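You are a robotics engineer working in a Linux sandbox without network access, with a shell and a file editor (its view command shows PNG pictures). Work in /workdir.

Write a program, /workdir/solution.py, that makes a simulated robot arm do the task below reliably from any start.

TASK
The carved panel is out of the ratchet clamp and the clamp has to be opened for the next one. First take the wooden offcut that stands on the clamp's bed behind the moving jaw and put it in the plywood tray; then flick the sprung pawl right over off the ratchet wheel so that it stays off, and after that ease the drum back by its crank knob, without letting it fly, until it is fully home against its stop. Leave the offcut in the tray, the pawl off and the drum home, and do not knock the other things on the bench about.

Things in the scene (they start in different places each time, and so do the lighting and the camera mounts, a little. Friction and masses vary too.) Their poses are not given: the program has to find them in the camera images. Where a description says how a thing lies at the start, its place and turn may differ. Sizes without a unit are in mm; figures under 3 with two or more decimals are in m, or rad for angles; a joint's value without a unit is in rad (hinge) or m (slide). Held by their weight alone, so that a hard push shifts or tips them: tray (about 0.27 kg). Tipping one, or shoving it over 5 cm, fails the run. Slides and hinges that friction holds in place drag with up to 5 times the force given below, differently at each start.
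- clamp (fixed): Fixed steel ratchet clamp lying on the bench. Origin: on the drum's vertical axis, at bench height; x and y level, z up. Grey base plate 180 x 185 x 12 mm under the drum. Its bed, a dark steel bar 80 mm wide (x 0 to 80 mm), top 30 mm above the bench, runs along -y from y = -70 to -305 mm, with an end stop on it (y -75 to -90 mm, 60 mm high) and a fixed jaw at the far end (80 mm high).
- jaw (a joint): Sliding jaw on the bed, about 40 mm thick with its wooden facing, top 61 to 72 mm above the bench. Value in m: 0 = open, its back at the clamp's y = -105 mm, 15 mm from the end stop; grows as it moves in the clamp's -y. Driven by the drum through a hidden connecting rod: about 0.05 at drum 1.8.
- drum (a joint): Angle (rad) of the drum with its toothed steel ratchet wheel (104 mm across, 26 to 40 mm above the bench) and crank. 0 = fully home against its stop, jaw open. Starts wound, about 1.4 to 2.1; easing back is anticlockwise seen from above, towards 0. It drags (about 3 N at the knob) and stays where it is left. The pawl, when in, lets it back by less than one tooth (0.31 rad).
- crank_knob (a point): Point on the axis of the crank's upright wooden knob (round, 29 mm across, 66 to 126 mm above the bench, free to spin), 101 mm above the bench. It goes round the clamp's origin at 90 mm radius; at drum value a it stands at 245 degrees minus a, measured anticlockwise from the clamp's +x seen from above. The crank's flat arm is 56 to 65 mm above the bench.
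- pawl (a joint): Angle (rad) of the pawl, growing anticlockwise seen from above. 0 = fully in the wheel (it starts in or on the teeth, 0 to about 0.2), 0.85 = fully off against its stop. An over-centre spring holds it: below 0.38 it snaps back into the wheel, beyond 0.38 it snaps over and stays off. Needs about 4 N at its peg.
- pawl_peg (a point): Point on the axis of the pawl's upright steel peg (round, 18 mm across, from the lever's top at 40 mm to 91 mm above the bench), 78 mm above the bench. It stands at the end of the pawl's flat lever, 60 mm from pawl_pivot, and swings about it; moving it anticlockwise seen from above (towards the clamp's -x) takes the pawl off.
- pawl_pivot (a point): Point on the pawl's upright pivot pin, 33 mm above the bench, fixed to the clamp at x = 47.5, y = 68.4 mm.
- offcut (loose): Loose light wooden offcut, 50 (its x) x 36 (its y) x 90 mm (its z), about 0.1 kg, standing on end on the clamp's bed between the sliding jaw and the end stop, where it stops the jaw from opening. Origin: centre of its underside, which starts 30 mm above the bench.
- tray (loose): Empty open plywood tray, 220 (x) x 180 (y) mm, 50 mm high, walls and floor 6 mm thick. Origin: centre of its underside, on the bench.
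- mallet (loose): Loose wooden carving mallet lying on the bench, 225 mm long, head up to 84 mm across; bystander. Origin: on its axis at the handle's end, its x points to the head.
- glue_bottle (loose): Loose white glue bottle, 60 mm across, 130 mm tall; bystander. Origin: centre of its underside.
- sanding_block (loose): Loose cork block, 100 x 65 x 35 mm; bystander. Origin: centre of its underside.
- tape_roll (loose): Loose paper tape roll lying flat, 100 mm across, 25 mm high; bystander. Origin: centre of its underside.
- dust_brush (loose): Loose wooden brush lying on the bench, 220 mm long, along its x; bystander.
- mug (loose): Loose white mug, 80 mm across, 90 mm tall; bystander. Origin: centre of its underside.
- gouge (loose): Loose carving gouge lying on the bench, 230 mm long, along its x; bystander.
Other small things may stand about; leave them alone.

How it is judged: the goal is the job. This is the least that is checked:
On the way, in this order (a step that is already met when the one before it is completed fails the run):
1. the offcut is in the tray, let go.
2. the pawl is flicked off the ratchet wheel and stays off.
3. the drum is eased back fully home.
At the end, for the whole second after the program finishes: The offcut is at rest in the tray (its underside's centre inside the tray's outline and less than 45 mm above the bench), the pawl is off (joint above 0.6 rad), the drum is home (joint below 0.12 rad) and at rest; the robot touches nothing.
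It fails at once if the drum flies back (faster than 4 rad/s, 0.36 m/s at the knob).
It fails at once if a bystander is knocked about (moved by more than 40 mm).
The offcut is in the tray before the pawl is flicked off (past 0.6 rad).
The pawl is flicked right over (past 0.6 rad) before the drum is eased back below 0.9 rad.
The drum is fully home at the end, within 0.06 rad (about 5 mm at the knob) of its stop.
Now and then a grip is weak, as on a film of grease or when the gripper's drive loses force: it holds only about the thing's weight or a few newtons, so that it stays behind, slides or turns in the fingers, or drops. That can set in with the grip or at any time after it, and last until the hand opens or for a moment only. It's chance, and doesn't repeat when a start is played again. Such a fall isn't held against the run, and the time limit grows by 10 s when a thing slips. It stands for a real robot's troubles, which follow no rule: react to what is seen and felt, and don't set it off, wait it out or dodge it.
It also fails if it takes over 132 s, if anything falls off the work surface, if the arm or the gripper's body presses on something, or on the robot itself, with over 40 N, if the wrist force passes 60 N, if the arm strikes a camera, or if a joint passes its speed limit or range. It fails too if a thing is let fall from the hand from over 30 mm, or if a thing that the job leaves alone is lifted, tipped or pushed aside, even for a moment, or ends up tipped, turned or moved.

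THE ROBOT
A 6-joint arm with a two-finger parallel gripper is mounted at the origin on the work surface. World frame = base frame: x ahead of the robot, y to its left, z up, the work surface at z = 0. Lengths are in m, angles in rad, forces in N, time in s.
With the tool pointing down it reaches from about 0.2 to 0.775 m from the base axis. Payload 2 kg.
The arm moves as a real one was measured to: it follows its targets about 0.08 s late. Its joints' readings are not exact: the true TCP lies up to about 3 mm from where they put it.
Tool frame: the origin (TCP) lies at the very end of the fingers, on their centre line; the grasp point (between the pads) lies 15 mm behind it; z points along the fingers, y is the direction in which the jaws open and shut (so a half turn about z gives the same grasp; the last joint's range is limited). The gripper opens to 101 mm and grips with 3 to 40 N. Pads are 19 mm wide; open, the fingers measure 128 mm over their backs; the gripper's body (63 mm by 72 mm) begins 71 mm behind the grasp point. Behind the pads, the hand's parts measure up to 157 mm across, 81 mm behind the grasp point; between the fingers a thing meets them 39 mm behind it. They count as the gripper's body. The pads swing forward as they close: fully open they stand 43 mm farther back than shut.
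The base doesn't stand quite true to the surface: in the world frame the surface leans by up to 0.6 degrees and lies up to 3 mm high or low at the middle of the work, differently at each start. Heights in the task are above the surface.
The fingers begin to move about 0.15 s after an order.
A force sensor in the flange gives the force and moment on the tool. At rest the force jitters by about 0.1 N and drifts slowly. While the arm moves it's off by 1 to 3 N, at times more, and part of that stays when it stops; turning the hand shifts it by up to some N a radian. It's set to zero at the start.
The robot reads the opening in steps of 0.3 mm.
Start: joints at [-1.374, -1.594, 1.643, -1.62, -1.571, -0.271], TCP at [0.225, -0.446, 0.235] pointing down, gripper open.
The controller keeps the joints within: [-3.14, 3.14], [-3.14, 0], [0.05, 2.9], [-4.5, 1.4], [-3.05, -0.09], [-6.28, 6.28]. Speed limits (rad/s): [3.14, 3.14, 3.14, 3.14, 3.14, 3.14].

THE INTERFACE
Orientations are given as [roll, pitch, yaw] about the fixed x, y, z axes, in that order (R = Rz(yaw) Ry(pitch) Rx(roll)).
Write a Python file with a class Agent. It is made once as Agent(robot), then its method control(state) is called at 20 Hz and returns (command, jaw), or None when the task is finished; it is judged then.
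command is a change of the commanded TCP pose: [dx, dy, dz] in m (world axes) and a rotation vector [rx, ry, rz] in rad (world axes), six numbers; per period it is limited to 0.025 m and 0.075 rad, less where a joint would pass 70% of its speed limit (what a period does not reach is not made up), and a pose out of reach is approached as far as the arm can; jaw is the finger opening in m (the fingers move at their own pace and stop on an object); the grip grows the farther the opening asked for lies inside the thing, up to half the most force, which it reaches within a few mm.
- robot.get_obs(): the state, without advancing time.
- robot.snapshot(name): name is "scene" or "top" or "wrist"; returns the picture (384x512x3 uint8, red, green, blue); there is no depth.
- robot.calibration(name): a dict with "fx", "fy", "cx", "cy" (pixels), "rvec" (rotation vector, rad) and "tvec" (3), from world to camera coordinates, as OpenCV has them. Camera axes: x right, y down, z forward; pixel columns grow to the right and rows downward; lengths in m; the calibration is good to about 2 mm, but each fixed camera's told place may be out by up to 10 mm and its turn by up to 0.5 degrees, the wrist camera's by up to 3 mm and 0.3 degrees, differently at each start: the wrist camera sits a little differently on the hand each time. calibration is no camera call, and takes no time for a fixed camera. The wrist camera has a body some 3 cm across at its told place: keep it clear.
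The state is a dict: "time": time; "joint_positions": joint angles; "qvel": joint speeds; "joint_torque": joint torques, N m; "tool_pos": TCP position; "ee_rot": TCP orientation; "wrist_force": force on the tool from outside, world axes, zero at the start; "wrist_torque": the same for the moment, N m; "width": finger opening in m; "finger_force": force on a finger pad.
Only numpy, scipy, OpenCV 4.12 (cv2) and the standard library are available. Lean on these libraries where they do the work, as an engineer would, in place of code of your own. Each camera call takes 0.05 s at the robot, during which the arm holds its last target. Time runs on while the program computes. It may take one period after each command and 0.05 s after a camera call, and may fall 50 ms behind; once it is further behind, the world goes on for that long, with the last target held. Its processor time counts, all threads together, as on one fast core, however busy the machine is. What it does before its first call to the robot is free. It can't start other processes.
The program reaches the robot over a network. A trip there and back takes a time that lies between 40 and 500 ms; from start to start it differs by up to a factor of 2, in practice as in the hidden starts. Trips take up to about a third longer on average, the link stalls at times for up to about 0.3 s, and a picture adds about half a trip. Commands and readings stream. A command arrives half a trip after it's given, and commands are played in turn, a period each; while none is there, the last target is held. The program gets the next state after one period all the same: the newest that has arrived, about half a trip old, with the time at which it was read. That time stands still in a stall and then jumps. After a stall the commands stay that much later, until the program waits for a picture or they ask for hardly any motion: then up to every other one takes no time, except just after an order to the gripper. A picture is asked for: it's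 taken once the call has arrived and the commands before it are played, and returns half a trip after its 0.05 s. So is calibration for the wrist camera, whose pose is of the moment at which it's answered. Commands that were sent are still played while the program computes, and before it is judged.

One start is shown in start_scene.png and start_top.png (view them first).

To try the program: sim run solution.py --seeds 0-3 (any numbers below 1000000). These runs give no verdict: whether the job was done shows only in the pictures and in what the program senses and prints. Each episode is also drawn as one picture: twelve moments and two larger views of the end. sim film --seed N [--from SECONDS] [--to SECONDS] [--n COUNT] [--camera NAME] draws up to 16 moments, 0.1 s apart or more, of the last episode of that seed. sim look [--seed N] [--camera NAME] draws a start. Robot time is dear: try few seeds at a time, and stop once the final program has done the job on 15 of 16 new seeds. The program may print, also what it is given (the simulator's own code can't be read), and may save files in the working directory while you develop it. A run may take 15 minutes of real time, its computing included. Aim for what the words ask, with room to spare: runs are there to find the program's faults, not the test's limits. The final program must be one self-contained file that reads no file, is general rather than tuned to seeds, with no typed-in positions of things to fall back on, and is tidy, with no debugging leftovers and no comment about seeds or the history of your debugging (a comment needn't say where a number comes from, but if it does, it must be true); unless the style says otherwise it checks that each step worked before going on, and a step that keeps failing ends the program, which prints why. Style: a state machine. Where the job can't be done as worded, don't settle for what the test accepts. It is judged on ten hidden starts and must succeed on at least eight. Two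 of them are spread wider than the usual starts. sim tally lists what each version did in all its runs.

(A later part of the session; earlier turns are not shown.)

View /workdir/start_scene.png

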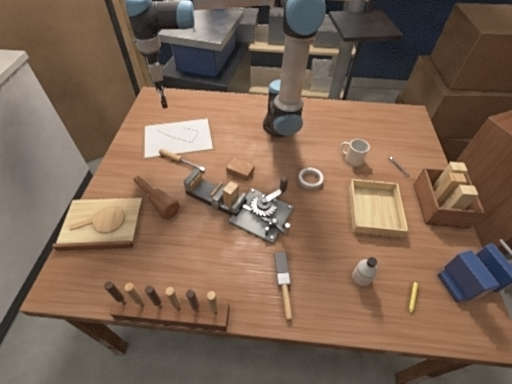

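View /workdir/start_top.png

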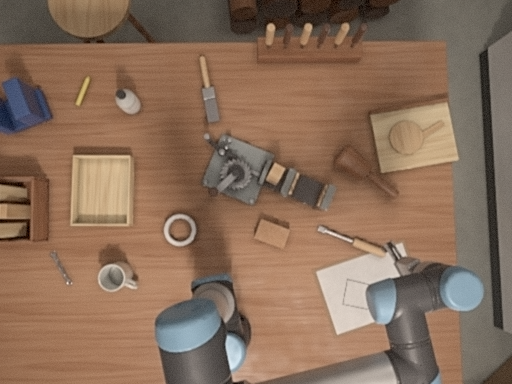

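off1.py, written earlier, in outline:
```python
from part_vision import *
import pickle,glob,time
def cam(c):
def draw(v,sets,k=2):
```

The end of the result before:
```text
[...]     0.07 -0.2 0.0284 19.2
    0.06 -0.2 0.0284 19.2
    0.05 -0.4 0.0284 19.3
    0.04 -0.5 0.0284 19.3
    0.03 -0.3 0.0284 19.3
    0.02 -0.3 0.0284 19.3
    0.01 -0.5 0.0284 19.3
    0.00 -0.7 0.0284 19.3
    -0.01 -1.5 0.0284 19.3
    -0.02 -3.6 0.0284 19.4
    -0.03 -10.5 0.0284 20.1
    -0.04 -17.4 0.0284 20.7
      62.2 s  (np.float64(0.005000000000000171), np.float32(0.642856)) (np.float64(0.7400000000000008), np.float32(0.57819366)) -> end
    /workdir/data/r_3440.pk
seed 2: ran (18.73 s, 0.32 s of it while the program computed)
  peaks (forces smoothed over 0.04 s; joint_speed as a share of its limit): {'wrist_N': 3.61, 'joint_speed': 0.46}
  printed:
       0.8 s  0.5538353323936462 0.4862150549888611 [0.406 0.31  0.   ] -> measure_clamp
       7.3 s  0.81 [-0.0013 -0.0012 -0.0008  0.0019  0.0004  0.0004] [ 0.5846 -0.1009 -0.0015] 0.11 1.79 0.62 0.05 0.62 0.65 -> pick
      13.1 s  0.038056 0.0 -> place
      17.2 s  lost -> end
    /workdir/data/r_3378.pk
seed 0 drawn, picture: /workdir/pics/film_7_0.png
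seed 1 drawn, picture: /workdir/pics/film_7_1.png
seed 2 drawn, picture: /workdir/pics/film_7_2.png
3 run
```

View /workdir/pics/film_7_0.png

```bash
cd /workdir; cat > lg.py <<'E'
import pickle,sys,numpy as np
from scipy.spatial.transform import Rotation as R
D=pickle.load(open(f'data/r_{sys.argv[1]}.pk','rb'));a,b=float(sys.argv[2]),float(sys.argv[3]);k=int(sys.argv[4])
np.set_printoptions(suppress=True,linewidth=200)
for st,g,j,n,nv in [l for l in D['log'] if a<=l[0]['time']<=b][::k]:
    print(f"{st['time']:.2f}",n,(st['tool_pos']*1000).round(1),((g[:3]-st['tool_pos'])*1000).round(1),f"jaw {j*1000:.0f} w {st['width']*1000:.1f} ff {st['finger_force']:.1f}",'Ftool',R.from_euler('xyz',st['ee_rot']).inv().apply(st['wrist_force']).round(1))
E
python3 lg.py 3378 9.5 13.5 2; echo; python3 lg.py 3627 11.5 23 3; echo; python3 lg.py 3627 26.5 46 4; python3 lg.py 3627 58 64 5; sim film --seed 2 --from 10 --to 14 --n 8 --camera wrist
```

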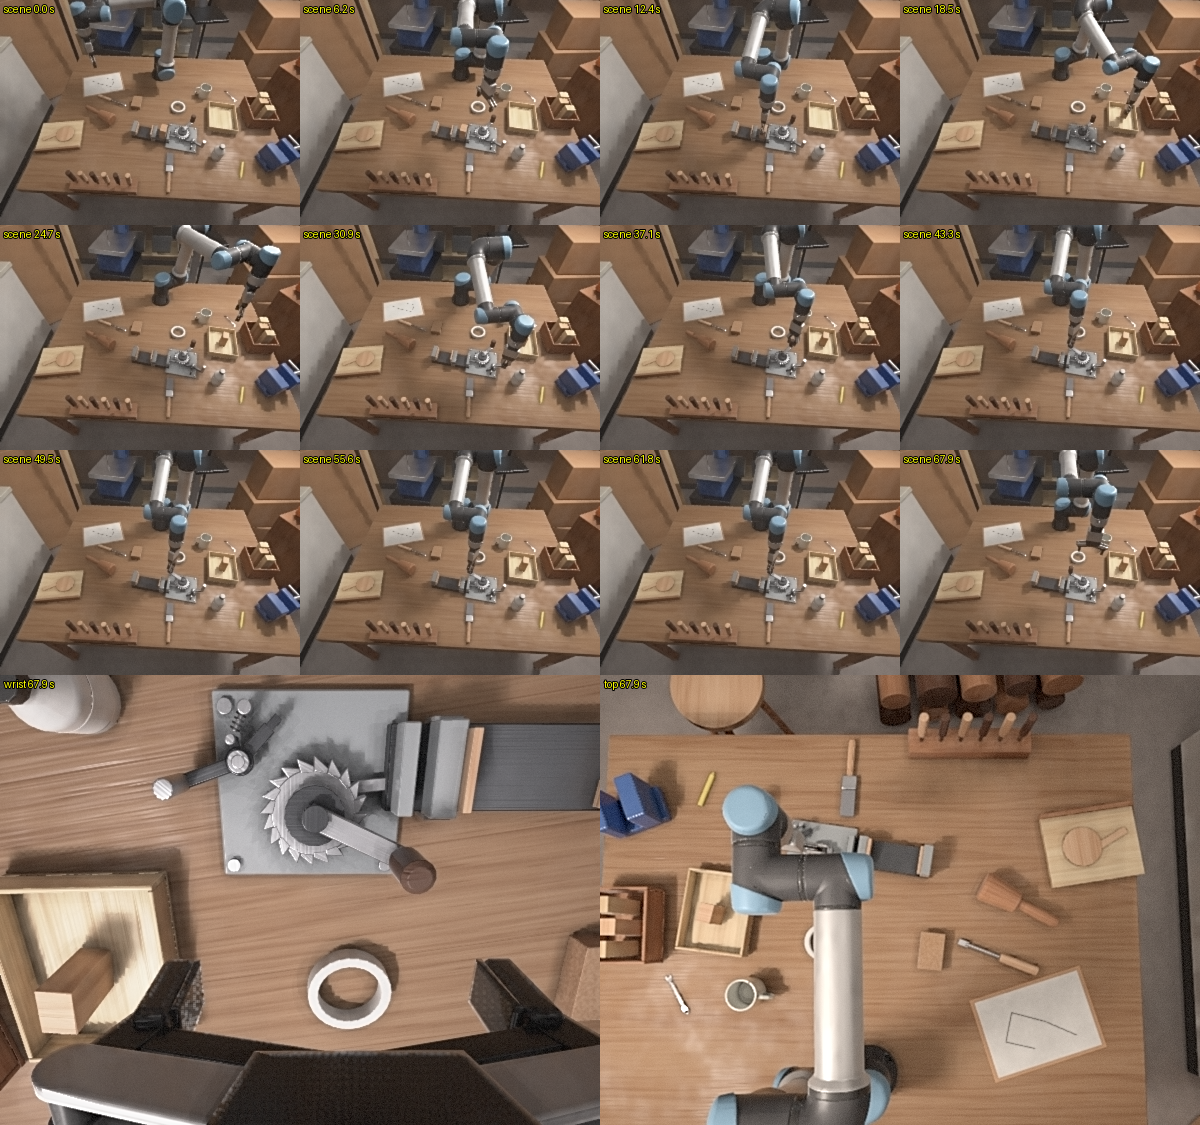

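```text
9.53 pick [ 636.  -206.5  174.9] [ 1.7 -2.4 -6. ] jaw 80 w 80.1 ff 0.0 Ftool [1.6 0.8 0.6]
9.62 pick [ 637.2 -208.3  172.8] [ 0.5 -0.6 -9.6] jaw 80 w 80.1 ff 0.0 Ftool [ 0.8  0.7 -0.7]
9.72 pick [ 637.6 -208.9  172. ] [  0.  -0. -17.] jaw 80 w 80.1 ff 0.0 Ftool [ 0.8  0.2 -0.3]
9.82 pick [ 637.7 -208.9  170. ] [ -0.1   0.  -25.1] jaw 80 w 80.1 ff 0.0 Ftool [ 0.8  0.3 -0.4]
9.93 pick [ 637.7 -208.9  165.2] [ -0.1   0.1 -31.6] jaw 80 w 80.1 ff 0.0 Ftool [ 1.4  1.  -0.5]
10.02 pick [ 637.7 -208.9  158.6] [ -0.1   0.  -36.9] jaw 80 w 80.1 ff 0.0 Ftool [ 0.2  1.  -1.2]
10.12 pick [ 637.7 -208.9  148.4] [ -0.1   0.  -38.4] jaw 80 w 80.1 ff 0.0 Ftool [ 1.3  0.1 -0.5]
10.22 pick [ 637.7 -208.9  137.5] [ -0.1   0.  -38.2] jaw 80 w 80.1 ff 0.0 Ftool [ 1.3  0.4 -0.6]
10.32 pick [ 637.7 -208.9  125.7] [ -0.    0.  -35.7] jaw 80 w 80.1 ff 0.0 Ftool [ 1.4 -0.2  0.3]
10.43 pick [ 637.7 -208.9  113.9] [ -0.    0.  -30.8] jaw 80 w 80.1 ff 0.0 Ftool [ 1.   0.5 -0.1]
10.53 pick [ 637.6 -208.9  102.8] [  0.   -0.  -24.1] jaw 80 w 80.1 ff 0.0 Ftool [0.4 0.3 0. ]
10.62 pick [ 637.6 -208.8   93. ] [  0.   -0.  -15.8] jaw 80 w 80.1 ff 0.0 Ftool [ 0.5 -0.1  0.2]
10.72 pick [ 637.6 -208.8   85.3] [ 0.1 -0.  -8.1] jaw 80 w 80.1 ff 0.0 Ftool [0.1 0.3 0.2]
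10.82 pick [ 637.6 -208.8   80. ] [ 0.1 -0.  -2.8] jaw 80 w 80.1 ff 0.0 Ftool [1.2 0.7 0.1]
10.93 pick [ 637.6 -208.8   77.5] [ 0.1 -0.1 -0.3] jaw 80 w 80.1 ff 0.0 Ftool [ 1.3  0.2 -0.1]
11.03 pick [ 637.6 -208.8   77.1] [ 0.  -0.   0.1] jaw 38 w 80.1 ff 0.0 Ftool [ 1.1  0.1 -0.4]
11.12 pick [ 637.7 -208.9   77.2] [0. 0. 0.] jaw 38 w 80.1 ff 0.0 Ftool [ 1.2  0.1 -0.4]
11.22 pick [ 637.6 -208.9   77.2] [ 0. -0.  0.] jaw 38 w 80.1 ff 0.0 Ftool [ 1.2 -0.1 -0.2]
11.32 pick [ 637.7 -208.9   77.2] [-0.  0. -0.] jaw 38 w 80.1 ff 0.0 Ftool [ 1.2  0.2 -0.3]
11.43 pick [ 637.7 -208.9   77.2] [-0.  0. -0.] jaw 38 w 69.6 ff 0.0 Ftool [1.2 0.3 0. ]
11.53 pick [ 637.6 -208.9   77.2] [ 0. -0.  0.] jaw 38 w 57.1 ff 0.0 Ftool [ 1.   0.2 -0. ]
11.62 pick [ 637.7 -208.9   77.3] [-0.1  0.  -0.2] jaw 38 w 49.7 ff 22.8 Ftool [ 1.1 -0.3 -2.2]
11.72 pick [ 637.7 -208.9   77.3] [-0.1  0.  -0.1] jaw 38 w 49.7 ff 22.7 Ftool [ 1.1  0.1 -1.6]
11.82 pick [ 637.7 -208.9   77.3] [-0.1  0.  -0.1] jaw 38 w 50.0 ff 7.8 Ftool [ 1.1  0.1 -0.5]
11.93 pick [ 637.7 -208.9   77.3] [-0.1  0.   3.6] jaw 38 w 50.0 ff 3.9 Ftool [ 1.  -0.1 -0.7]
12.03 pick [ 637.7 -208.9   77.3] [-0.1  0.  14.3] jaw 38 w 50.0 ff 3.8 Ftool [ 0.9 -0.  -0.6]
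12.12 pick [ 637.7 -208.9   77.3] [-0.1  0.  30.6] jaw 38 w 50.0 ff 3.7 Ftool [ 1.  -0.2  0.1]
12.22 pick [ 637.5 -208.8   79.2] [ 0.2 -0.1 48.7] jaw 38 w 50.0 ff 3.7 Ftool [ 1.3 -0.6  1.4]
12.32 pick [ 637.4 -208.7   87.5] [ 0.2 -0.1 61.8] jaw 38 w 50.0 ff 3.1 Ftool [0.9 0.2 1.3]
12.43 pick [ 637.5 -208.8  102. ] [ 0.2 -0.1 67.3] jaw 38 w 50.0 ff 3.7 Ftool [-0.1  0.6  1.2]
12.52 pick [ 637.6 -208.8  119.3] [ 0.1 -0.  66.4] jaw 38 w 44.9 ff 0.0 Ftool [ 2.2 -0.4  1.3]
12.62 pick [ 637.7 -208.9  142. ] [-0.1  0.  54.3] jaw 38 w 38.1 ff 0.0 Ftool [ 1.8  0.8 -0.4]
12.72 pick [ 637.8 -208.9  162.7] [-0.1  0.1 37.3] jaw 38 w 38.1 ff 0.0 Ftool [ 1.5 -1.1 -0.7]
12.82 pick [ 637.8 -209.   180.4] [-0.2  0.1 19.6] jaw 38 w 38.1 ff 0.0 Ftool [-0.2  0.4 -0.8]
12.92 pick [ 637.8 -209.   192.3] [-0.2  0.1  7.7] jaw 38 w 38.1 ff 0.0 Ftool [ 0.6  1.2 -0.5]
13.03 pick [ 637.8 -209.   199.3] [-0.2  0.1  0.7] jaw 38 w 38.1 ff 0.0 Ftool [ 0.6  0.4 -0.5]
13.12 place [ 637.7 -208.9  200.1] [-0.3  0.6 -0.1] jaw 38 w 38.1 ff 0.0 Ftool [0.6 0.2 0.4]
13.22 place [ 637.7 -208.9  200. ] [-2.4  5.  -0. ] jaw 38 w 38.1 ff 0.0 Ftool [0.8 0.4 0.5]
13.32 place [ 637.7 -208.9  200. ] [-6.5 13.7  0. ] jaw 38 w 38.1 ff 0.0 Ftool [1.  0.4 0.4]
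13.43 place [ 637.5 -208.5  200. ] [-12.5  26.4   0. ] jaw 38 w 38.1 ff 0.0 Ftool [1.6 0.3 0.4]

11.53 pick [600.8  18.2 178. ] [  0.   -0.  -27.1] jaw 80 w 80.1 ff 0.0 Ftool [ 1.  -3.5 -0.6]
11.68 pick [600.9  18.2 174. ] [ -0.1   0.  -40.2] jaw 80 w 80.1 ff 0.0 Ftool [ 1.4 -4.  -1.2]
11.83 pick [600.9  18.2 163.9] [ -0.1   0.  -47.8] jaw 80 w 80.1 ff 0.0 Ftool [ 1.6 -3.5 -0.2]
11.98 pick [600.9  18.2 149.1] [ -0.1   0.  -48.7] jaw 80 w 80.1 ff 0.0 Ftool [ 1.4 -4.2 -0.6]
12.13 pick [600.8  18.2 131.8] [ -0.1   0.  -42.7] jaw 80 w 80.1 ff 0.0 Ftool [ 1.2 -3.8  0.3]
12.28 pick [600.8  18.2 114.3] [ -0.    0.  -30.7] jaw 80 w 80.1 ff 0.0 Ftool [ 1.  -3.8  0.1]
12.43 pick [600.7  18.2  99.1] [  0.   -0.  -15.9] jaw 80 w 80.1 ff 0.0 Ftool [ 0.6 -3.6 -0.1]
12.58 pick [600.7  18.2  88.4] [ 0.1 -0.  -5.1] jaw 80 w 80.1 ff 0.0 Ftool [ 0.6 -4.   0.2]
12.73 pick [600.7  18.2  83.6] [ 0.1 -0.  -0.3] jaw 80 w 80.1 ff 0.0 Ftool [ 1.1 -3.5 -0.1]
12.88 pick [600.8  18.2  83.2] [ 0. -0.  0.] jaw 38 w 80.1 ff 0.0 Ftool [ 0.7 -4.  -0.5]
13.03 pick [600.8  18.2  83.2] [0. 0. 0.] jaw 38 w 80.1 ff 0.0 Ftool [ 0.8 -4.  -0.4]
13.18 pick [600.8  18.2  83.2] [0. 0. 0.] jaw 38 w 80.1 ff 0.0 Ftool [ 0.7 -4.  -0.3]
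13.33 pick [600.8  18.2  83.3] [ 0.  0. -0.] jaw 38 w 69.6 ff 0.0 Ftool [ 0.8 -3.9  0.1]
13.48 pick [600.8  18.2  83.2] [0. 0. 0.] jaw 38 w 50.6 ff 0.0 Ftool [ 0.8 -3.9 -0.1]
13.63 pick [600.9  18.2  83.4] [-0.1  0.  -0.1] jaw 38 w 49.7 ff 22.4 Ftool [ 0.6 -4.  -2. ]
13.78 pick [600.9  18.2  83.4] [-0.1  0.   0.9] jaw 38 w 49.7 ff 22.4 Ftool [ 0.5 -3.9 -1.9]
13.93 pick [600.9  18.2  83.4] [-0.1  0.  15.1] jaw 38 w 49.7 ff 22.4 Ftool [ 0.4 -4.  -2.1]
14.08 pick [600.9  18.2  83.4] [-0.1  0.  42.3] jaw 38 w 49.7 ff 22.4 Ftool [ 0.7 -4.  -1.9]
14.23 pick [600.5  18.2  85.4] [ 0.3 -0.  72.2] jaw 38 w 49.7 ff 22.1 Ftool [ 1.1 -3.3  2.4]
14.38 pick [600.5  18.2 101.1] [ 0.3 -0.  83.7] jaw 38 w 49.7 ff 22.1 Ftool [ 2.1 -4.1  2.4]
14.53 pick [600.7  18.2 129. ] [ 0.1 -0.  70. ] jaw 38 w 49.7 ff 22.1 Ftool [ 0.7 -4.   1.7]
14.68 pick [600.8  18.2 160.7] [-0.1  0.  39.3] jaw 38 w 49.7 ff 22.1 Ftool [ 1.1 -3.3  1.5]
14.82 pick [600.9  18.2 185.4] [-0.1  0.  14.6] jaw 38 w 49.7 ff 22.1 Ftool [ 1.  -3.   0.9]
14.98 pick [601.   18.2 199. ] [-0.2  0.   1. ] jaw 38 w 49.7 ff 22.1 Ftool [ 0.9 -3.2  1.4]
15.13 place [600.8  18.2 199.9] [-1.2  2.9  0.1] jaw 38 w 49.7 ff 22.1 Ftool [ 1.1 -3.4  1.6]
15.28 place [600.7  18.2 199.9] [-7.5 17.7  0.1] jaw 38 w 49.7 ff 22.1 Ftool [ 1.2 -3.7  1.6]
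15.43 place [600.7  18.3 199.9] [-18.9  44.3   0.1] jaw 38 w 49.7 ff 22.1 Ftool [ 1.4 -3.6  1.6]
15.58 place [598.8  22.5 199.7] [-32.7  76.7   0.3] jaw 38 w 49.7 ff 22.1 Ftool [ 2.6 -4.9  1.6]
15.73 place [592.   38.7 199.8] [-44.8 104.9   0.2] jaw 38 w 49.7 ff 22.1 Ftool [ 1.8 -5.6  1.1]
15.88 place [580.1  66.5 199.8] [-54.  126.2   0.2] jaw 38 w 49.7 ff 22.1 Ftool [ 1.5 -5.2  1.7]
16.03 place [564.1 104.1 199.8] [-59.7 139.4   0.2] jaw 38 w 49.7 ff 22.1 Ftool [ 1.8 -5.3  1.1]
16.18 place [545.  149.  199.9] [-61.6 143.6   0.1] jaw 38 w 49.7 ff 22.1 Ftool [ 2.4 -4.4  0.8]
16.33 place [524.  198.4 199.9] [-59.5 138.6   0.1] jaw 38 w 49.7 ff 22.1 Ftool [ 1.4 -4.7  1.3]
16.48 place [503.4 246.2 199.9] [-54.7 127.4   0.1] jaw 38 w 49.7 ff 22.1 Ftool [ 1.  -3.7  1.6]
16.63 place [481.4 297.6 199.9] [-44.  102.6   0.1] jaw 38 w 49.7 ff 22.1 Ftool [ 0.5 -4.1  1.7]
16.78 place [462.7 341.1 199.9] [-31.7  74.    0.1] jaw 38 w 49.7 ff 22.1 Ftool [ 0.9 -3.1  1.4]
16.93 place [447.5 376.7 199.9] [-17.6  41.3  -0.9] jaw 38 w 49.7 ff 22.1 Ftool [ 1.5 -4.5  1.9]
17.08 place [436.5 402.  199.9] [ -6.7  15.9 -15.8] jaw 38 w 49.7 ff 22.1 Ftool [ 1.3 -3.6  0.2]
17.23 place [430.7 415.5 199.8] [ -0.9   2.5 -43.7] jaw 38 w 49.7 ff 22.1 Ftool [ 1.3 -3.7  1.3]
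17.38 place [429.8 418.  197.4] [ -0.   -0.1 -72.8] jaw 38 w 49.7 ff 22.1 Ftool [ 1.7 -4.3  0.7]
17.53 place [430.  418.1 181. ] [ -0.2  -0.1 -80.9] jaw 38 w 49.7 ff 22.1 Ftool [ 0.4 -3.9  2.1]
17.68 place [429.9 418.  152.4] [ -0.1  -0.1 -61.4] jaw 38 w 49.7 ff 22.1 Ftool [ 0.5 -2.5  0.9]
17.83 place [429.7 417.9 121.5] [  0.1   0.  -30.5] jaw 38 w 49.7 ff 22.1 Ftool [ 0.5 -3.9  1.5]
17.98 place [429.6 417.8  98.7] [ 0.2  0.2 -7.7] jaw 38 w 49.7 ff 22.1 Ftool [ 0.8 -2.8  1.8]
18.13 place [429.6 417.8  90.9] [0.3 0.2 0.1] jaw 38 w 49.7 ff 22.1 Ftool [ 0.9 -3.6  1.4]
18.28 place [429.7 417.9  90.8] [ 0.1  0.1 -1.3] jaw 38 w 49.7 ff 22.1 Ftool [ 1.  -4.   1.5]
18.43 place [429.7 417.9  90.9] [ 0.1  0.  -3.6] jaw 38 w 49.7 ff 22.1 Ftool [ 1.3 -3.7  1.3]
18.58 place [429.7 417.9  90.8] [ 0.1  0.  -4. ] jaw 38 w 49.7 ff 22.1 Ftool [ 1.3 -3.8  1. ]
18.73 place [429.7 417.9  89.1] [ 0.1  0.  -4. ] jaw 38 w 49.7 ff 22.1 Ftool [ 0.9 -3.4  1.2]
18.88 place [429.7 417.9  87. ] [ 0.1  0.1 -4. ] jaw 38 w 49.7 ff 22.1 Ftool [ 1.1 -4.3  1.2]
19.03 place [429.7 417.9  86.5] [ 0.1  0.  -4. ] jaw 38 w 49.7 ff 22.1 Ftool [ 1.4 -4.2  1.1]
19.18 place [429.7 417.9  84.9] [ 0.1  0.  -4. ] jaw 38 w 49.7 ff 22.1 Ftool [ 0.6 -3.5  1.1]
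19.33 place [429.7 417.9  82.9] [ 0.1  0.1 -4. ] jaw 38 w 49.7 ff 22.1 Ftool [ 1.2 -3.2  1.9]
19.48 place [429.7 417.9  82.2] [ 0.1  0.  -4. ] jaw 38 w 49.7 ff 22.1 Ftool [ 1.  -3.5  1.5]
19.63 place [429.7 417.9  80.5] [ 0.1  0.  -4. ] jaw 38 w 49.7 ff 22.1 Ftool [ 0.3 -3.8  0.8]
19.77 place [429.7 417.9  78.7] [ 0.1  0.1 -4. ] jaw 38 w 49.7 ff 22.1 Ftool [ 1.  -3.6  0.9]
19.93 place [429.7 417.9  77.9] [ 0.1  0.  -4. ] jaw 38 w 49.7 ff 22.1 Ftool [ 0.8 -3.6  1. ]
20.07 place [429.7 417.9  76.2] [ 0.1  0.  -4. ] jaw 38 w 49.7 ff 22.1 Ftool [ 0.5 -3.9  1. ]
20.23 place [429.7 417.9  74.5] [ 0.1  0.1 -4. ] jaw 38 w 49.7 ff 22.1 Ftool [ 1.2 -3.7  1.3]
20.38 place [429.7 417.9  73.6] [ 0.1  0.  -4. ] jaw 38 w 49.7 ff 22.1 Ftool [ 1.3 -4.   1. ]
20.53 place [429.7 417.9  71.8] [ 0.1  0.  -4. ] jaw 38 w 49.7 ff 22.1 Ftool [ 1.1 -4.3  1.1]
20.68 place [429.7 417.9  70.3] [ 0.1  0.1 -4. ] jaw 38 w 49.7 ff 22.1 Ftool [ 1.1 -4.3  1.3]
20.83 place [429.7 417.9  69.2] [ 0.1  0.  -4. ] jaw 38 w 49.7 ff 22.1 Ftool [ 1.2 -3.8  0.4]
20.98 place [429.7 417.9  67.5] [ 0.1  0.  -4. ] jaw 38 w 49.7 ff 22.1 Ftool [ 1.3 -3.7  0.9]
21.13 place [429.7 417.9  66.1] [ 0.1  0.1 -4. ] jaw 38 w 49.7 ff 22.1 Ftool [ 0.9 -3.7  1.1]
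21.28 place [429.7 417.9  64.9] [ 0.1  0.  -4. ] jaw 38 w 49.7 ff 22.1 Ftool [ 0.4 -3.5  0.7]
21.43 place [429.7 417.9  63.2] [ 0.1  0.1 -4. ] jaw 38 w 49.7 ff 22.1 Ftool [ 0.6 -3.7  1.2]
21.58 place [429.7 417.9  61.8] [ 0.1  0.1 -4. ] jaw 38 w 49.7 ff 22.1 Ftool [ 0.7 -3.7  1.6]
21.73 place [429.9 418.1  61.5] [-0.1 -0.1 -3.7] jaw 80 w 49.7 ff 24.1 Ftool [  6.7   2.  -19.4]
21.88 place [430.3 418.4  61.2] [-0.5 -0.5 -3.4] jaw 80 w 49.7 ff 24.7 Ftool [ 11.7   6.6 -40.5]
22.03 place [430.6 418.8  61. ] [-0.8 -0.8 -3.2] jaw 80 w 49.7 ff 22.4 Ftool [ 11.3   7.1 -44.9]
22.18 place [429.9 418.   58.4] [-0.1 -0.1 -0.6] jaw 80 w 59.9 ff 0.0 Ftool [ 1.1 -3.8  0.3]
22.32 place [429.8 417.9  57.8] [ 0.  0. -0.] jaw 80 w 78.1 ff 0.0 Ftool [ 0.8 -3.6 -0.4]
22.48 place [429.8 417.9  57.8] [0. 0. 0.] jaw 80 w 80.1 ff 0.0 Ftool [ 0.9 -3.8 -0.3]
22.62 place [429.8 417.9  57.8] [ 0.  -0.   3.5] jaw 80 w 80.1 ff 0.0 Ftool [ 0.8 -3.9 -0.2]
22.78 place [429.8 417.9  57.8] [ 0.  -0.  20.8] jaw 80 w 80.1 ff 0.0 Ftool [ 0.8 -3.9 -0. ]
22.93 place [429.8 417.9  57.8] [ 0.   0.  49.1] jaw 80 w 80.1 ff 0.0 Ftool [ 0.5 -3.6  0.1]

26.54 flick [637.2 275.2 211.9] [ 50.6 -34.9 -11.7] jaw 0 w -0.0 ff 0.0 Ftool [-2.2  1.   0.8]
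26.74 flick [669.7 252.6 204.2] [ 18.7 -12.8  -8. ] jaw 0 w -0.0 ff 0.0 Ftool [-3.6  2.8  0.1]
26.92 flick [685.3 241.8 200.6] [  3.1  -2.  -20.4] jaw 0 w -0.0 ff 0.0 Ftool [-3.9  1.8  0.6]
27.14 flick [688.5 239.8 197.5] [ -0.    0.  -42.4] jaw 0 w -0.0 ff 0.0 Ftool [-3.9  2.2  0.2]
27.34 flick [688.5 239.8 195.9] [ -0.1  -0.  -69.8] jaw 0 w -0.0 ff 0.0 Ftool [-4.1  1.5 -1.1]
27.54 flick [688.5 239.9 181.9] [ -0.1  -0.  -82.5] jaw 0 w -0.0 ff 0.0 Ftool [-3.6  1.8 -0.6]
27.74 flick [688.5 239.8 157.4] [ -0.1  -0.  -76.7] jaw 0 w -0.0 ff 0.0 Ftool [-4.2  2.4 -0.6]
27.94 flick [688.4 239.8 128.6] [ -0.   -0.  -54.5] jaw 0 w -0.0 ff 0.0 Ftool [-4.2  3.2 -0.4]
28.14 flick [688.4 239.8 101.5] [ -1.8   0.5 -27.5] jaw 0 w -0.0 ff 0.0 Ftool [-3.5  1.1  1. ]
28.34 flick [688.3 239.8  82. ] [-6.9  2.  -8. ] jaw 0 w -0.0 ff 0.0 Ftool [-4.1  1.6 -0.1]
28.54 flick [688.3 239.8  74.2] [-14.5   4.2  -0.2] jaw 0 w -0.0 ff 0.0 Ftool [-3.5  2.4  0.1]
28.74 flick [686.8 240.3  74. ] [-21.6   6.1  -0.1] jaw 0 w -0.0 ff 0.0 Ftool [-4.1  1.9 -0.4]
28.94 flick [681.9 241.7  74. ] [-24.7   7.   -0.1] jaw 0 w 0.0 ff 1.6 Ftool [-0.   0.9 -0.4]
29.14 flick [675.  244.4  74.3] [-23.7   5.9  -0.4] jaw 0 w 0.3 ff 2.1 Ftool [ 0.1 -2.8  0. ]
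29.34 flick [666.  246.3  74. ] [-17.4   4.9  -0.2] jaw 0 w 0.0 ff 0.1 Ftool [-3.7  1.4 -0.6]
29.54 flick [657.9 248.5  73.9] [-9.4  2.7 -0.1] jaw 0 w -0.0 ff 0.0 Ftool [-4.6  1.4  0.3]
29.74 flick [651.8 250.2  73.9] [-3.3  0.9 -0. ] jaw 0 w -0.0 ff 0.0 Ftool [-3.4  1.3  0.1]
29.93 flick [648.8 251.1  73.9] [-0.3  0.1 -0. ] jaw 0 w -0.0 ff 0.0 Ftool [-4.   1.8 -0.1]
30.14 flick [648.5 251.2  73.9] [ 3.6 -0.1  0. ] jaw 0 w -0.0 ff 0.0 Ftool [-3.7  1.9 -0.1]
30.33 flick [648.5 251.2  73.9] [ 7.2 -0.2  0.1] jaw 0 w -0.0 ff 0.0 Ftool [-3.9  2.  -0.3]
30.54 flick [648.8 251.1  73.9] [ 6.9 -0.2 36.9] jaw 0 w -0.0 ff 0.0 Ftool [-3.7  2.1 -0.3]
30.73 flick [652.5 251.   73.9] [  3.1  -0.1 104.3] jaw 0 w -0.0 ff 0.0 Ftool [-4.7  2.  -0.4]
30.94 flick [655.3 250.8  75.6] [ -1.1  -1.4 125.3] jaw 101 w -0.0 ff 0.0 Ftool [-4.4  2.9  1.1]
31.14 flick [655.5 250.9 119.1] [-31.6 -32.2 100.2] jaw 101 w -0.0 ff 0.0 Ftool [-4.8  2.3  0.3]
31.34 flick [656.2 251.  183.7] [-77.6 -78.5  63.3] jaw 101 w -0.0 ff 0.0 Ftool [-4.6  2.5 -1.9]
31.54 flick [651.6 246.8 202.3] [-94.3 -95.9  57.7] jaw 101 w -0.0 ff 0.0 Ftool [-2.9  0.2  0.1]
31.74 flick [618.  212.5 222.7] [-60.7 -61.6  37.3] jaw 101 w 24.1 ff 0.0 Ftool [-4.9 -0.1 -0.5]
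31.94 flick [574.7 168.3 249.9] [-17.4 -17.4  10.1] jaw 101 w 49.4 ff 0.0 Ftool [-5.6  3.5 -0. ]
32.14 flick [557.7 151.1 260.4] [-0.4 -0.2 -0.4] jaw 101 w 75.0 ff 0.0 Ftool [-5.5  2.4 -0.8]
32.86 ease [557.3 150.9 260. ] [-4.3  4.8 -9.5] jaw 55 w 100.8 ff 0.0 Ftool [-5.2  1.7 -0. ]
33.06 ease [557.3 150.9 260. ] [-20.4  22.6 -44.8] jaw 55 w 100.8 ff 0.0 Ftool [-5.3  2.   0.1]
33.26 ease [554.6 154.2 253.6] [-35.3  38.8 -77.1] jaw 55 w 98.5 ff 0.0 Ftool [-2.8  1.9 -1.1]
33.46 ease [540.2 170.1 222. ] [-28.5  31.2 -62. ] jaw 55 w 79.8 ff 0.0 Ftool [-3.6  0.9 -0.1]
33.66 ease [521.9 190.  182.4] [-10.2  11.3 -29.7] jaw 55 w 55.1 ff 0.0 Ftool [-1.2  1.2 -0.5]
33.86 ease [512.  200.7 161. ] [ -0.3   0.6 -27.3] jaw 55 w 55.1 ff 0.0 Ftool [-1.5  1.2 -0.1]
34.06 ease [511.8 201.3 154.7] [ -0.1  -0.  -43.4] jaw 55 w 55.1 ff 0.0 Ftool [-1.   0.8 -1.1]
34.26 ease [511.8 201.3 137.4] [ -0.1  -0.  -42.7] jaw 55 w 55.1 ff 0.0 Ftool [-1.1  1.9 -0.8]
34.46 ease [511.7 201.3 114.9] [ -0.   -0.  -24.4] jaw 55 w 55.1 ff 0.0 Ftool [-1.9  1.  -0.2]
34.66 ease [511.6 201.3  96.9] [ 0.1  0.  -6.4] jaw 55 w 55.1 ff 0.0 Ftool [-2.3  0.9 -0.6]
34.86 ease [511.6 201.3  90.5] [ 0.1  0.  -0. ] jaw 55 w 55.1 ff 0.0 Ftool [-1.6  1.1 -0.3]
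35.06 ease [511.7 201.3  90.5] [0. 0. 0.] jaw 20 w 55.1 ff 0.0 Ftool [-1.3  1.2 -0.4]
35.26 ease [511.7 201.3  90.5] [ 0. -0.  0.] jaw 20 w 55.1 ff 0.0 Ftool [-1.2  1.3 -0.2]
35.46 ease [511.7 201.3  90.5] [ 0. -0.  0.] jaw 20 w 44.6 ff 0.0 Ftool [-1.6  1.1 -0.1]
35.66 ease [511.5 200.8  90.8] [ 0.2  0.5 -0.3] jaw 20 w 28.4 ff 17.8 Ftool [-2.   9.1 -8.4]
35.86 ease [511.5 200.7  90.8] [ 0.1  0.4 -0.3] jaw 20 w 28.4 ff 17.8 Ftool [-1.9  9.3 -8.2]
36.06 ease [511.5 200.8  90.8] [-0.9 -0.5 -0.3] jaw 20 w 28.4 ff 17.8 Ftool [-2.   9.1 -8.2]
36.26 ease [511.5 200.7  90.8] [-2.6 -2.2 -0.3] jaw 20 w 28.4 ff 17.8 Ftool [-1.9  8.3 -7.4]
36.46 ease [511.3 200.4  90.8] [-4.8 -4.7 -0.4] jaw 20 w 28.4 ff 17.5 Ftool [-0.4 -0.7 -2.2]
36.66 ease [510.3 199.4  90.9] [-6.9 -7.5 -0.5] jaw 20 w 28.4 ff 18.4 Ftool [ 0.8 -9.   2.8]
36.86 ease [507.9 196.8  90.9] [-8.  -9.8 -0.6] jaw 20 w 28.4 ff 18.4 Ftool [ 1.2 -9.1  2.3]
37.06 ease [504.9 193.2  90.8] [ -8.6 -12.1  -0.6] jaw 20 w 28.4 ff 18.4 Ftool [ 1.5 -9.3  2.6]
37.26 ease [501.5 188.7  90.7] [ -8.6 -14.4  -0.6] jaw 20 w 28.4 ff 18.5 Ftool [ 1.2 -9.   2.2]
37.46 ease [497.8 183.   90.6] [ -8.1 -16.7  -0.6] jaw 20 w 28.4 ff 18.5 Ftool [ 1.  -8.6  2.5]
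37.66 ease [494.3 176.4  90.6] [ -7.1 -18.7  -0.6] jaw 20 w 28.4 ff 18.5 Ftool [ 0.2 -8.3  1.6]
37.86 ease [491.  168.7  90.5] [ -5.5 -20.4  -0.6] jaw 20 w 28.4 ff 18.5 Ftool [-0.5 -8.6  1.1]
38.06 ease [488.4 160.3  90.4] [ -3.5 -21.6  -0.6] jaw 20 w 28.4 ff 18.6 Ftool [-0.9 -9.3  1. ]
38.26 ease [486.5 151.2  90.4] [ -1.2 -22.3  -0.7] jaw 20 w 28.4 ff 18.7 Ftool [-1.7 -9.3 -0.8]
38.45 ease [485.6 142.   90.3] [  1.1 -22.8  -0.6] jaw 20 w 28.4 ff 18.8 Ftool [-2.3 -9.3 -2. ]
38.66 ease [485.6 131.8  90.2] [  3.5 -21.9  -0.6] jaw 20 w 28.4 ff 19.0 Ftool [-3.9 -9.4 -4. ]
38.86 ease [486.8 122.1  90.1] [  5.6 -20.8  -0.6] jaw 20 w 28.4 ff 19.1 Ftool [-4.9 -9.8 -6.1]
39.06 ease [488.9 112.8  90. ] [  7.3 -19.2  -0.6] jaw 20 w 28.4 ff 19.3 Ftool [ -6.1 -10.3  -7. ]
39.26 ease [491.9 104.1  90. ] [  8.4 -17.3  -0.5] jaw 20 w 28.4 ff 19.4 Ftool [-7.  -9.9 -7.9]
39.46 ease [495.5  96.1  89.9] [  9.  -15.   -0.5] jaw 20 w 28.4 ff 19.5 Ftool [ -8.3 -11.2 -10. ]
39.66 ease [499.5  89.1  89.9] [  9.  -12.7  -0.5] jaw 20 w 28.4 ff 19.6 Ftool [ -8.6 -10.9 -10.7]
39.86 ease [503.7  83.1  89.9] [  8.4 -10.4  -0.4] jaw 20 w 28.4 ff 19.6 Ftool [ -9.  -11.2 -11. ]
40.06 ease [507.7  78.1  89.9] [ 7.4 -8.2 -0.4] jaw 20 w 28.4 ff 19.7 Ftool [ -9.6 -11.7 -10.8]
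40.26 ease [511.3  74.2  89.8] [ 5.9 -6.2 -0.4] jaw 20 w 28.4 ff 19.8 Ftool [ -9.7 -11.6 -12.1]
40.46 ease [514.4  71.3  89.8] [ 4.  -4.2 -0.4] jaw 20 w 28.4 ff 19.8 Ftool [ -9.  -11.9 -11.8]
40.66 ease [516.7  69.2  89.8] [ 2.1 -2.4 -0.4] jaw 20 w 28.4 ff 19.8 Ftool [ -9.6 -11.2 -12.2]
40.86 ease [518.   68.1  89.8] [ 0.7 -1.2 -0.4] jaw 20 w 28.4 ff 19.8 Ftool [ -9.8 -12.2 -12. ]
41.06 ease [518.5  67.7  89.8] [ 0.2 -0.9 -0.4] jaw 20 w 28.4 ff 19.8 Ftool [ -9.9 -12.  -11.9]
41.26 ease [518.5  67.7  89.8] [ 0.2 -0.9 -0.4] jaw 20 w 28.4 ff 19.8 Ftool [ -9.7 -12.  -11.9]
41.46 ease [518.5  67.7  89.8] [ 0.2 -0.9 -0.4] jaw 20 w 28.4 ff 19.8 Ftool [ -9.9 -12.  -11.7]
41.66 ease [518.5  67.7  89.8] [ 0.2 -0.9 -0.4] jaw 20 w 28.4 ff 19.8 Ftool [ -9.4 -12.2 -11.9]
41.86 ease [518.5  67.7  89.8] [ 0.2 -0.9 -0.4] jaw 20 w 28.4 ff 19.8 Ftool [-10.  -12.2 -11.9]
42.06 ease [518.5  67.7  89.8] [ 0.2 -0.9 -0.4] jaw 20 w 28.4 ff 19.8 Ftool [ -9.9 -11.9 -12. ]
42.26 ease [518.5  67.7  89.8] [ 0.9 -1.4 -0.4] jaw 20 w 28.4 ff 19.8 Ftool [ -9.7 -12.2 -11.9]
42.46 ease [518.5  67.7  89.8] [ 0.9 -1.4 -0.4] jaw 20 w 28.4 ff 19.8 Ftool [ -9.9 -11.9 -11.6]
42.66 ease [519.1  67.2  89.8] [ 0.3 -0.9 -0.4] jaw 20 w 28.4 ff 19.8 Ftool [ -9.5 -11.6 -11.7]
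42.86 ease [519.2  67.1  89.8] [ 0.2 -0.9 -0.4] jaw 20 w 28.4 ff 19.8 Ftool [ -9.4 -11.9 -11.7]
43.06 ease [519.2  67.1  89.8] [ 0.2 -0.9 -0.4] jaw 20 w 28.4 ff 19.8 Ftool [ -9.7 -11.6 -11.6]
43.26 ease [519.2  67.1  89.8] [ 0.2 -0.9 -0.4] jaw 20 w 28.4 ff 19.8 Ftool [ -9.7 -11.8 -11.7]
43.46 ease [519.2  67.1  89.8] [ 0.2 -0.9 -0.4] jaw 20 w 28.4 ff 19.8 Ftool [ -9.6 -11.8 -11.7]
43.66 ease [519.2  67.1  89.8] [ 0.2 -0.9 -0.4] jaw 20 w 28.4 ff 19.8 Ftool [ -9.8 -11.9 -11.8]
43.86 ease [519.2  67.1  89.8] [ 1.  -1.4 -0.4] jaw 20 w 28.4 ff 19.8 Ftool [ -9.6 -11.9 -11.6]
44.06 ease [519.2  67.1  89.8] [ 0.9 -1.4 -0.4] jaw 20 w 28.4 ff 19.8 Ftool [ -9.8 -11.9 -11.6]
44.26 ease [519.9  66.6  89.8] [ 0.2 -0.8 -0.4] jaw 20 w 28.4 ff 19.8 Ftool [ -9.6 -11.9 -11.5]
44.46 ease [519.9  66.6  89.8] [ 0.2 -0.8 -0.4] jaw 20 w 28.4 ff 19.8 Ftool [ -9.8 -12.  -11.4]
44.66 ease [519.9  66.6  89.8] [ 0.2 -0.8 -0.4] jaw 20 w 28.4 ff 19.8 Ftool [ -9.4 -11.8 -11.3]
44.86 ease [519.9  66.6  89.8] [ 0.2 -0.8 -0.4] jaw 20 w 28.4 ff 19.8 Ftool [ -9.8 -11.9 -11.7]
45.06 ease [519.9  66.6  89.8] [ 0.2 -0.8 -0.4] jaw 20 w 28.4 ff 19.8 Ftool [ -9.9 -12.1 -11.6]
45.26 ease [519.9  66.6  89.8] [ 1.  -1.4 -0.4] jaw 20 w 28.4 ff 19.8 Ftool [ -9.8 -11.8 -11.5]
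45.46 ease [519.9  66.6  89.8] [ 1.  -1.4 -0.4] jaw 20 w 28.4 ff 19.8 Ftool [ -9.8 -12.1 -11.5]
45.66 ease [520.2  66.3  89.8] [ 0.6 -1.1 -0.4] jaw 20 w 28.4 ff 19.8 Ftool [-10.  -12.2 -11.6]
45.86 ease [520.6  66.   89.8] [ 0.3 -0.8 -0.4] jaw 20 w 28.4 ff 19.8 Ftool [ -9.6 -12.3 -11.9]
58.01 ease [525.7  62.3  89.8] [ 1.  -1.2 -0.4] jaw 20 w 28.4 ff 19.8 Ftool [ -9.7 -12.7 -12.3]
58.26 ease [526.1  62.1  89.8] [ 0.7 -1.  -0.4] jaw 20 w 28.4 ff 20.3 Ftool [-11.  -18.2 -16.2]
58.51 ease [526.1  62.1  89.8] [ 0.7 -1.  -0.4] jaw 20 w 28.4 ff 20.3 Ftool [-11.1 -17.8 -16.2]
58.76 ease [526.1  62.1  89.8] [ 0.7 -1.  -0.4] jaw 20 w 28.4 ff 20.3 Ftool [-11.2 -17.8 -15.9]
59.01 ease [526.1  62.1  89.8] [ 0.7 -1.  -0.4] jaw 20 w 28.4 ff 20.3 Ftool [-11. -18. -16.]
59.26 ease [526.   62.1  89.8] [ 1.5 -1.5 -0.4] jaw 20 w 28.4 ff 20.3 Ftool [-11.2 -17.9 -16.1]
59.51 ease [526.   62.1  89.8] [ 1.5 -1.5 -0.4] jaw 20 w 28.4 ff 20.3 Ftool [-11.  -18.1 -16.1]
59.76 ease [526.3  62.   89.8] [ 1.2 -1.4 -0.3] jaw 20 w 28.4 ff 20.9 Ftool [-12.1 -24.1 -20.2]
60.01 ease [526.3  62.   89.8] [ 1.2 -1.4 -0.3] jaw 20 w 28.4 ff 20.9 Ftool [-11.8 -24.3 -20.4]
60.26 ease [526.3  62.   89.8] [ 1.2 -1.4 -0.3] jaw 20 w 28.4 ff 20.9 Ftool [-12.1 -24.1 -20.4]
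60.51 ease [526.3  62.   89.8] [ 1.2 -1.4 -0.3] jaw 20 w 28.4 ff 20.9 Ftool [-11.9 -24.2 -20.3]
60.75 ease [526.3  62.   89.7] [ 1.2 -1.4 -0.3] jaw 20 w 28.4 ff 20.9 Ftool [-12.2 -24.  -20.1]
61.01 ease [526.3  62.   89.8] [ 2.  -1.8 -0.3] jaw 20 w 28.4 ff 20.9 Ftool [-11.9 -24.1 -20. ]
61.26 ease [526.6  61.9  89.7] [ 1.7 -1.7 -0.3] jaw 20 w 28.4 ff 21.6 Ftool [-13.1 -30.3 -24.6]
61.51 ease [526.6  61.9  89.7] [ 1.7 -1.7 -0.3] jaw 20 w 28.4 ff 21.6 Ftool [-13.3 -30.4 -24.7]
61.71 ease [526.6  61.9  89.7] [ 1.7 -1.7 -0.3] jaw 20 w 28.4 ff 21.6 Ftool [-13.2 -30.5 -24.7]
62.01 ease [526.6  61.9  89.7] [ 1.7 -1.7 -0.3] jaw 20 w 28.4 ff 21.6 Ftool [-12.7 -30.5 -24.8]
62.26 ease [526.6  61.9  89.7] [ 1.7 -1.7 -0.3] jaw 20 w 28.4 ff 21.6 Ftool [-13.  -30.8 -24.8]
62.51 ease [526.6  61.9  89.7] [ 1.7 -1.7 -0.3] jaw 55 w 28.4 ff 21.6 Ftool [-12.9 -30.7 -24.7]
62.76 ease [526.6  61.9  89.7] [ 1.7 -1.7 -0.3] jaw 55 w 28.4 ff 21.6 Ftool [-13.1 -30.7 -24.6]
63.01 ease [528.3  60.2  89.5] [ 0. -0. -0.] jaw 55 w 50.3 ff 0.0 Ftool [-10.   -2.5  -0.4]
63.26 ease [528.3  60.1  89.4] [0. 0. 0.] jaw 55 w 55.1 ff 0.0 Ftool [-10.1  -2.4  -0.3]
63.51 ease [528.3  60.1  89.4] [ 0.   0.  24.6] jaw 55 w 55.1 ff 0.0 Ftool [-10.   -2.2  -0.4]
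63.76 ease [528.1  60.2  91.4] [ 0.2 -0.  74.5] jaw 55 w 55.1 ff 0.0 Ftool [-9.8 -1.6  1.5]
picture: /workdir/pics/part_0_2.png
```

View /workdir/pics/part_0_2.png

```bash
cd /workdir; cat > vw.py <<'E'
from off1 import *
import sys
def load(n):
    D=pickle.load(open(f'data/r_{n}.pk','rb'));P=lambda p:Pose(p[0],Rotation.from_rotvec(p[1]))
    return D,[View(p,c,P(cm),lr) for p,c,cm,lr in D['views']],P(D['clamp']),P(D['tray']),P(D['offcut'])
if __name__=='__main__':
    ims=[]
    for n in sys.argv[1:]:
        D,V,cl,tr,ob=load(n); ims+=[p[0][...,::-1] for p in D['views']]
    while len(ims)%4: ims.append(ims[0]*0)
    cv2.imwrite('m.png',np.vstack([np.hstack(ims[k:k+4]) for k in range(0,len(ims),4)]))
E
python3 vw.py 3627 3440
```

View /workdir/m.png

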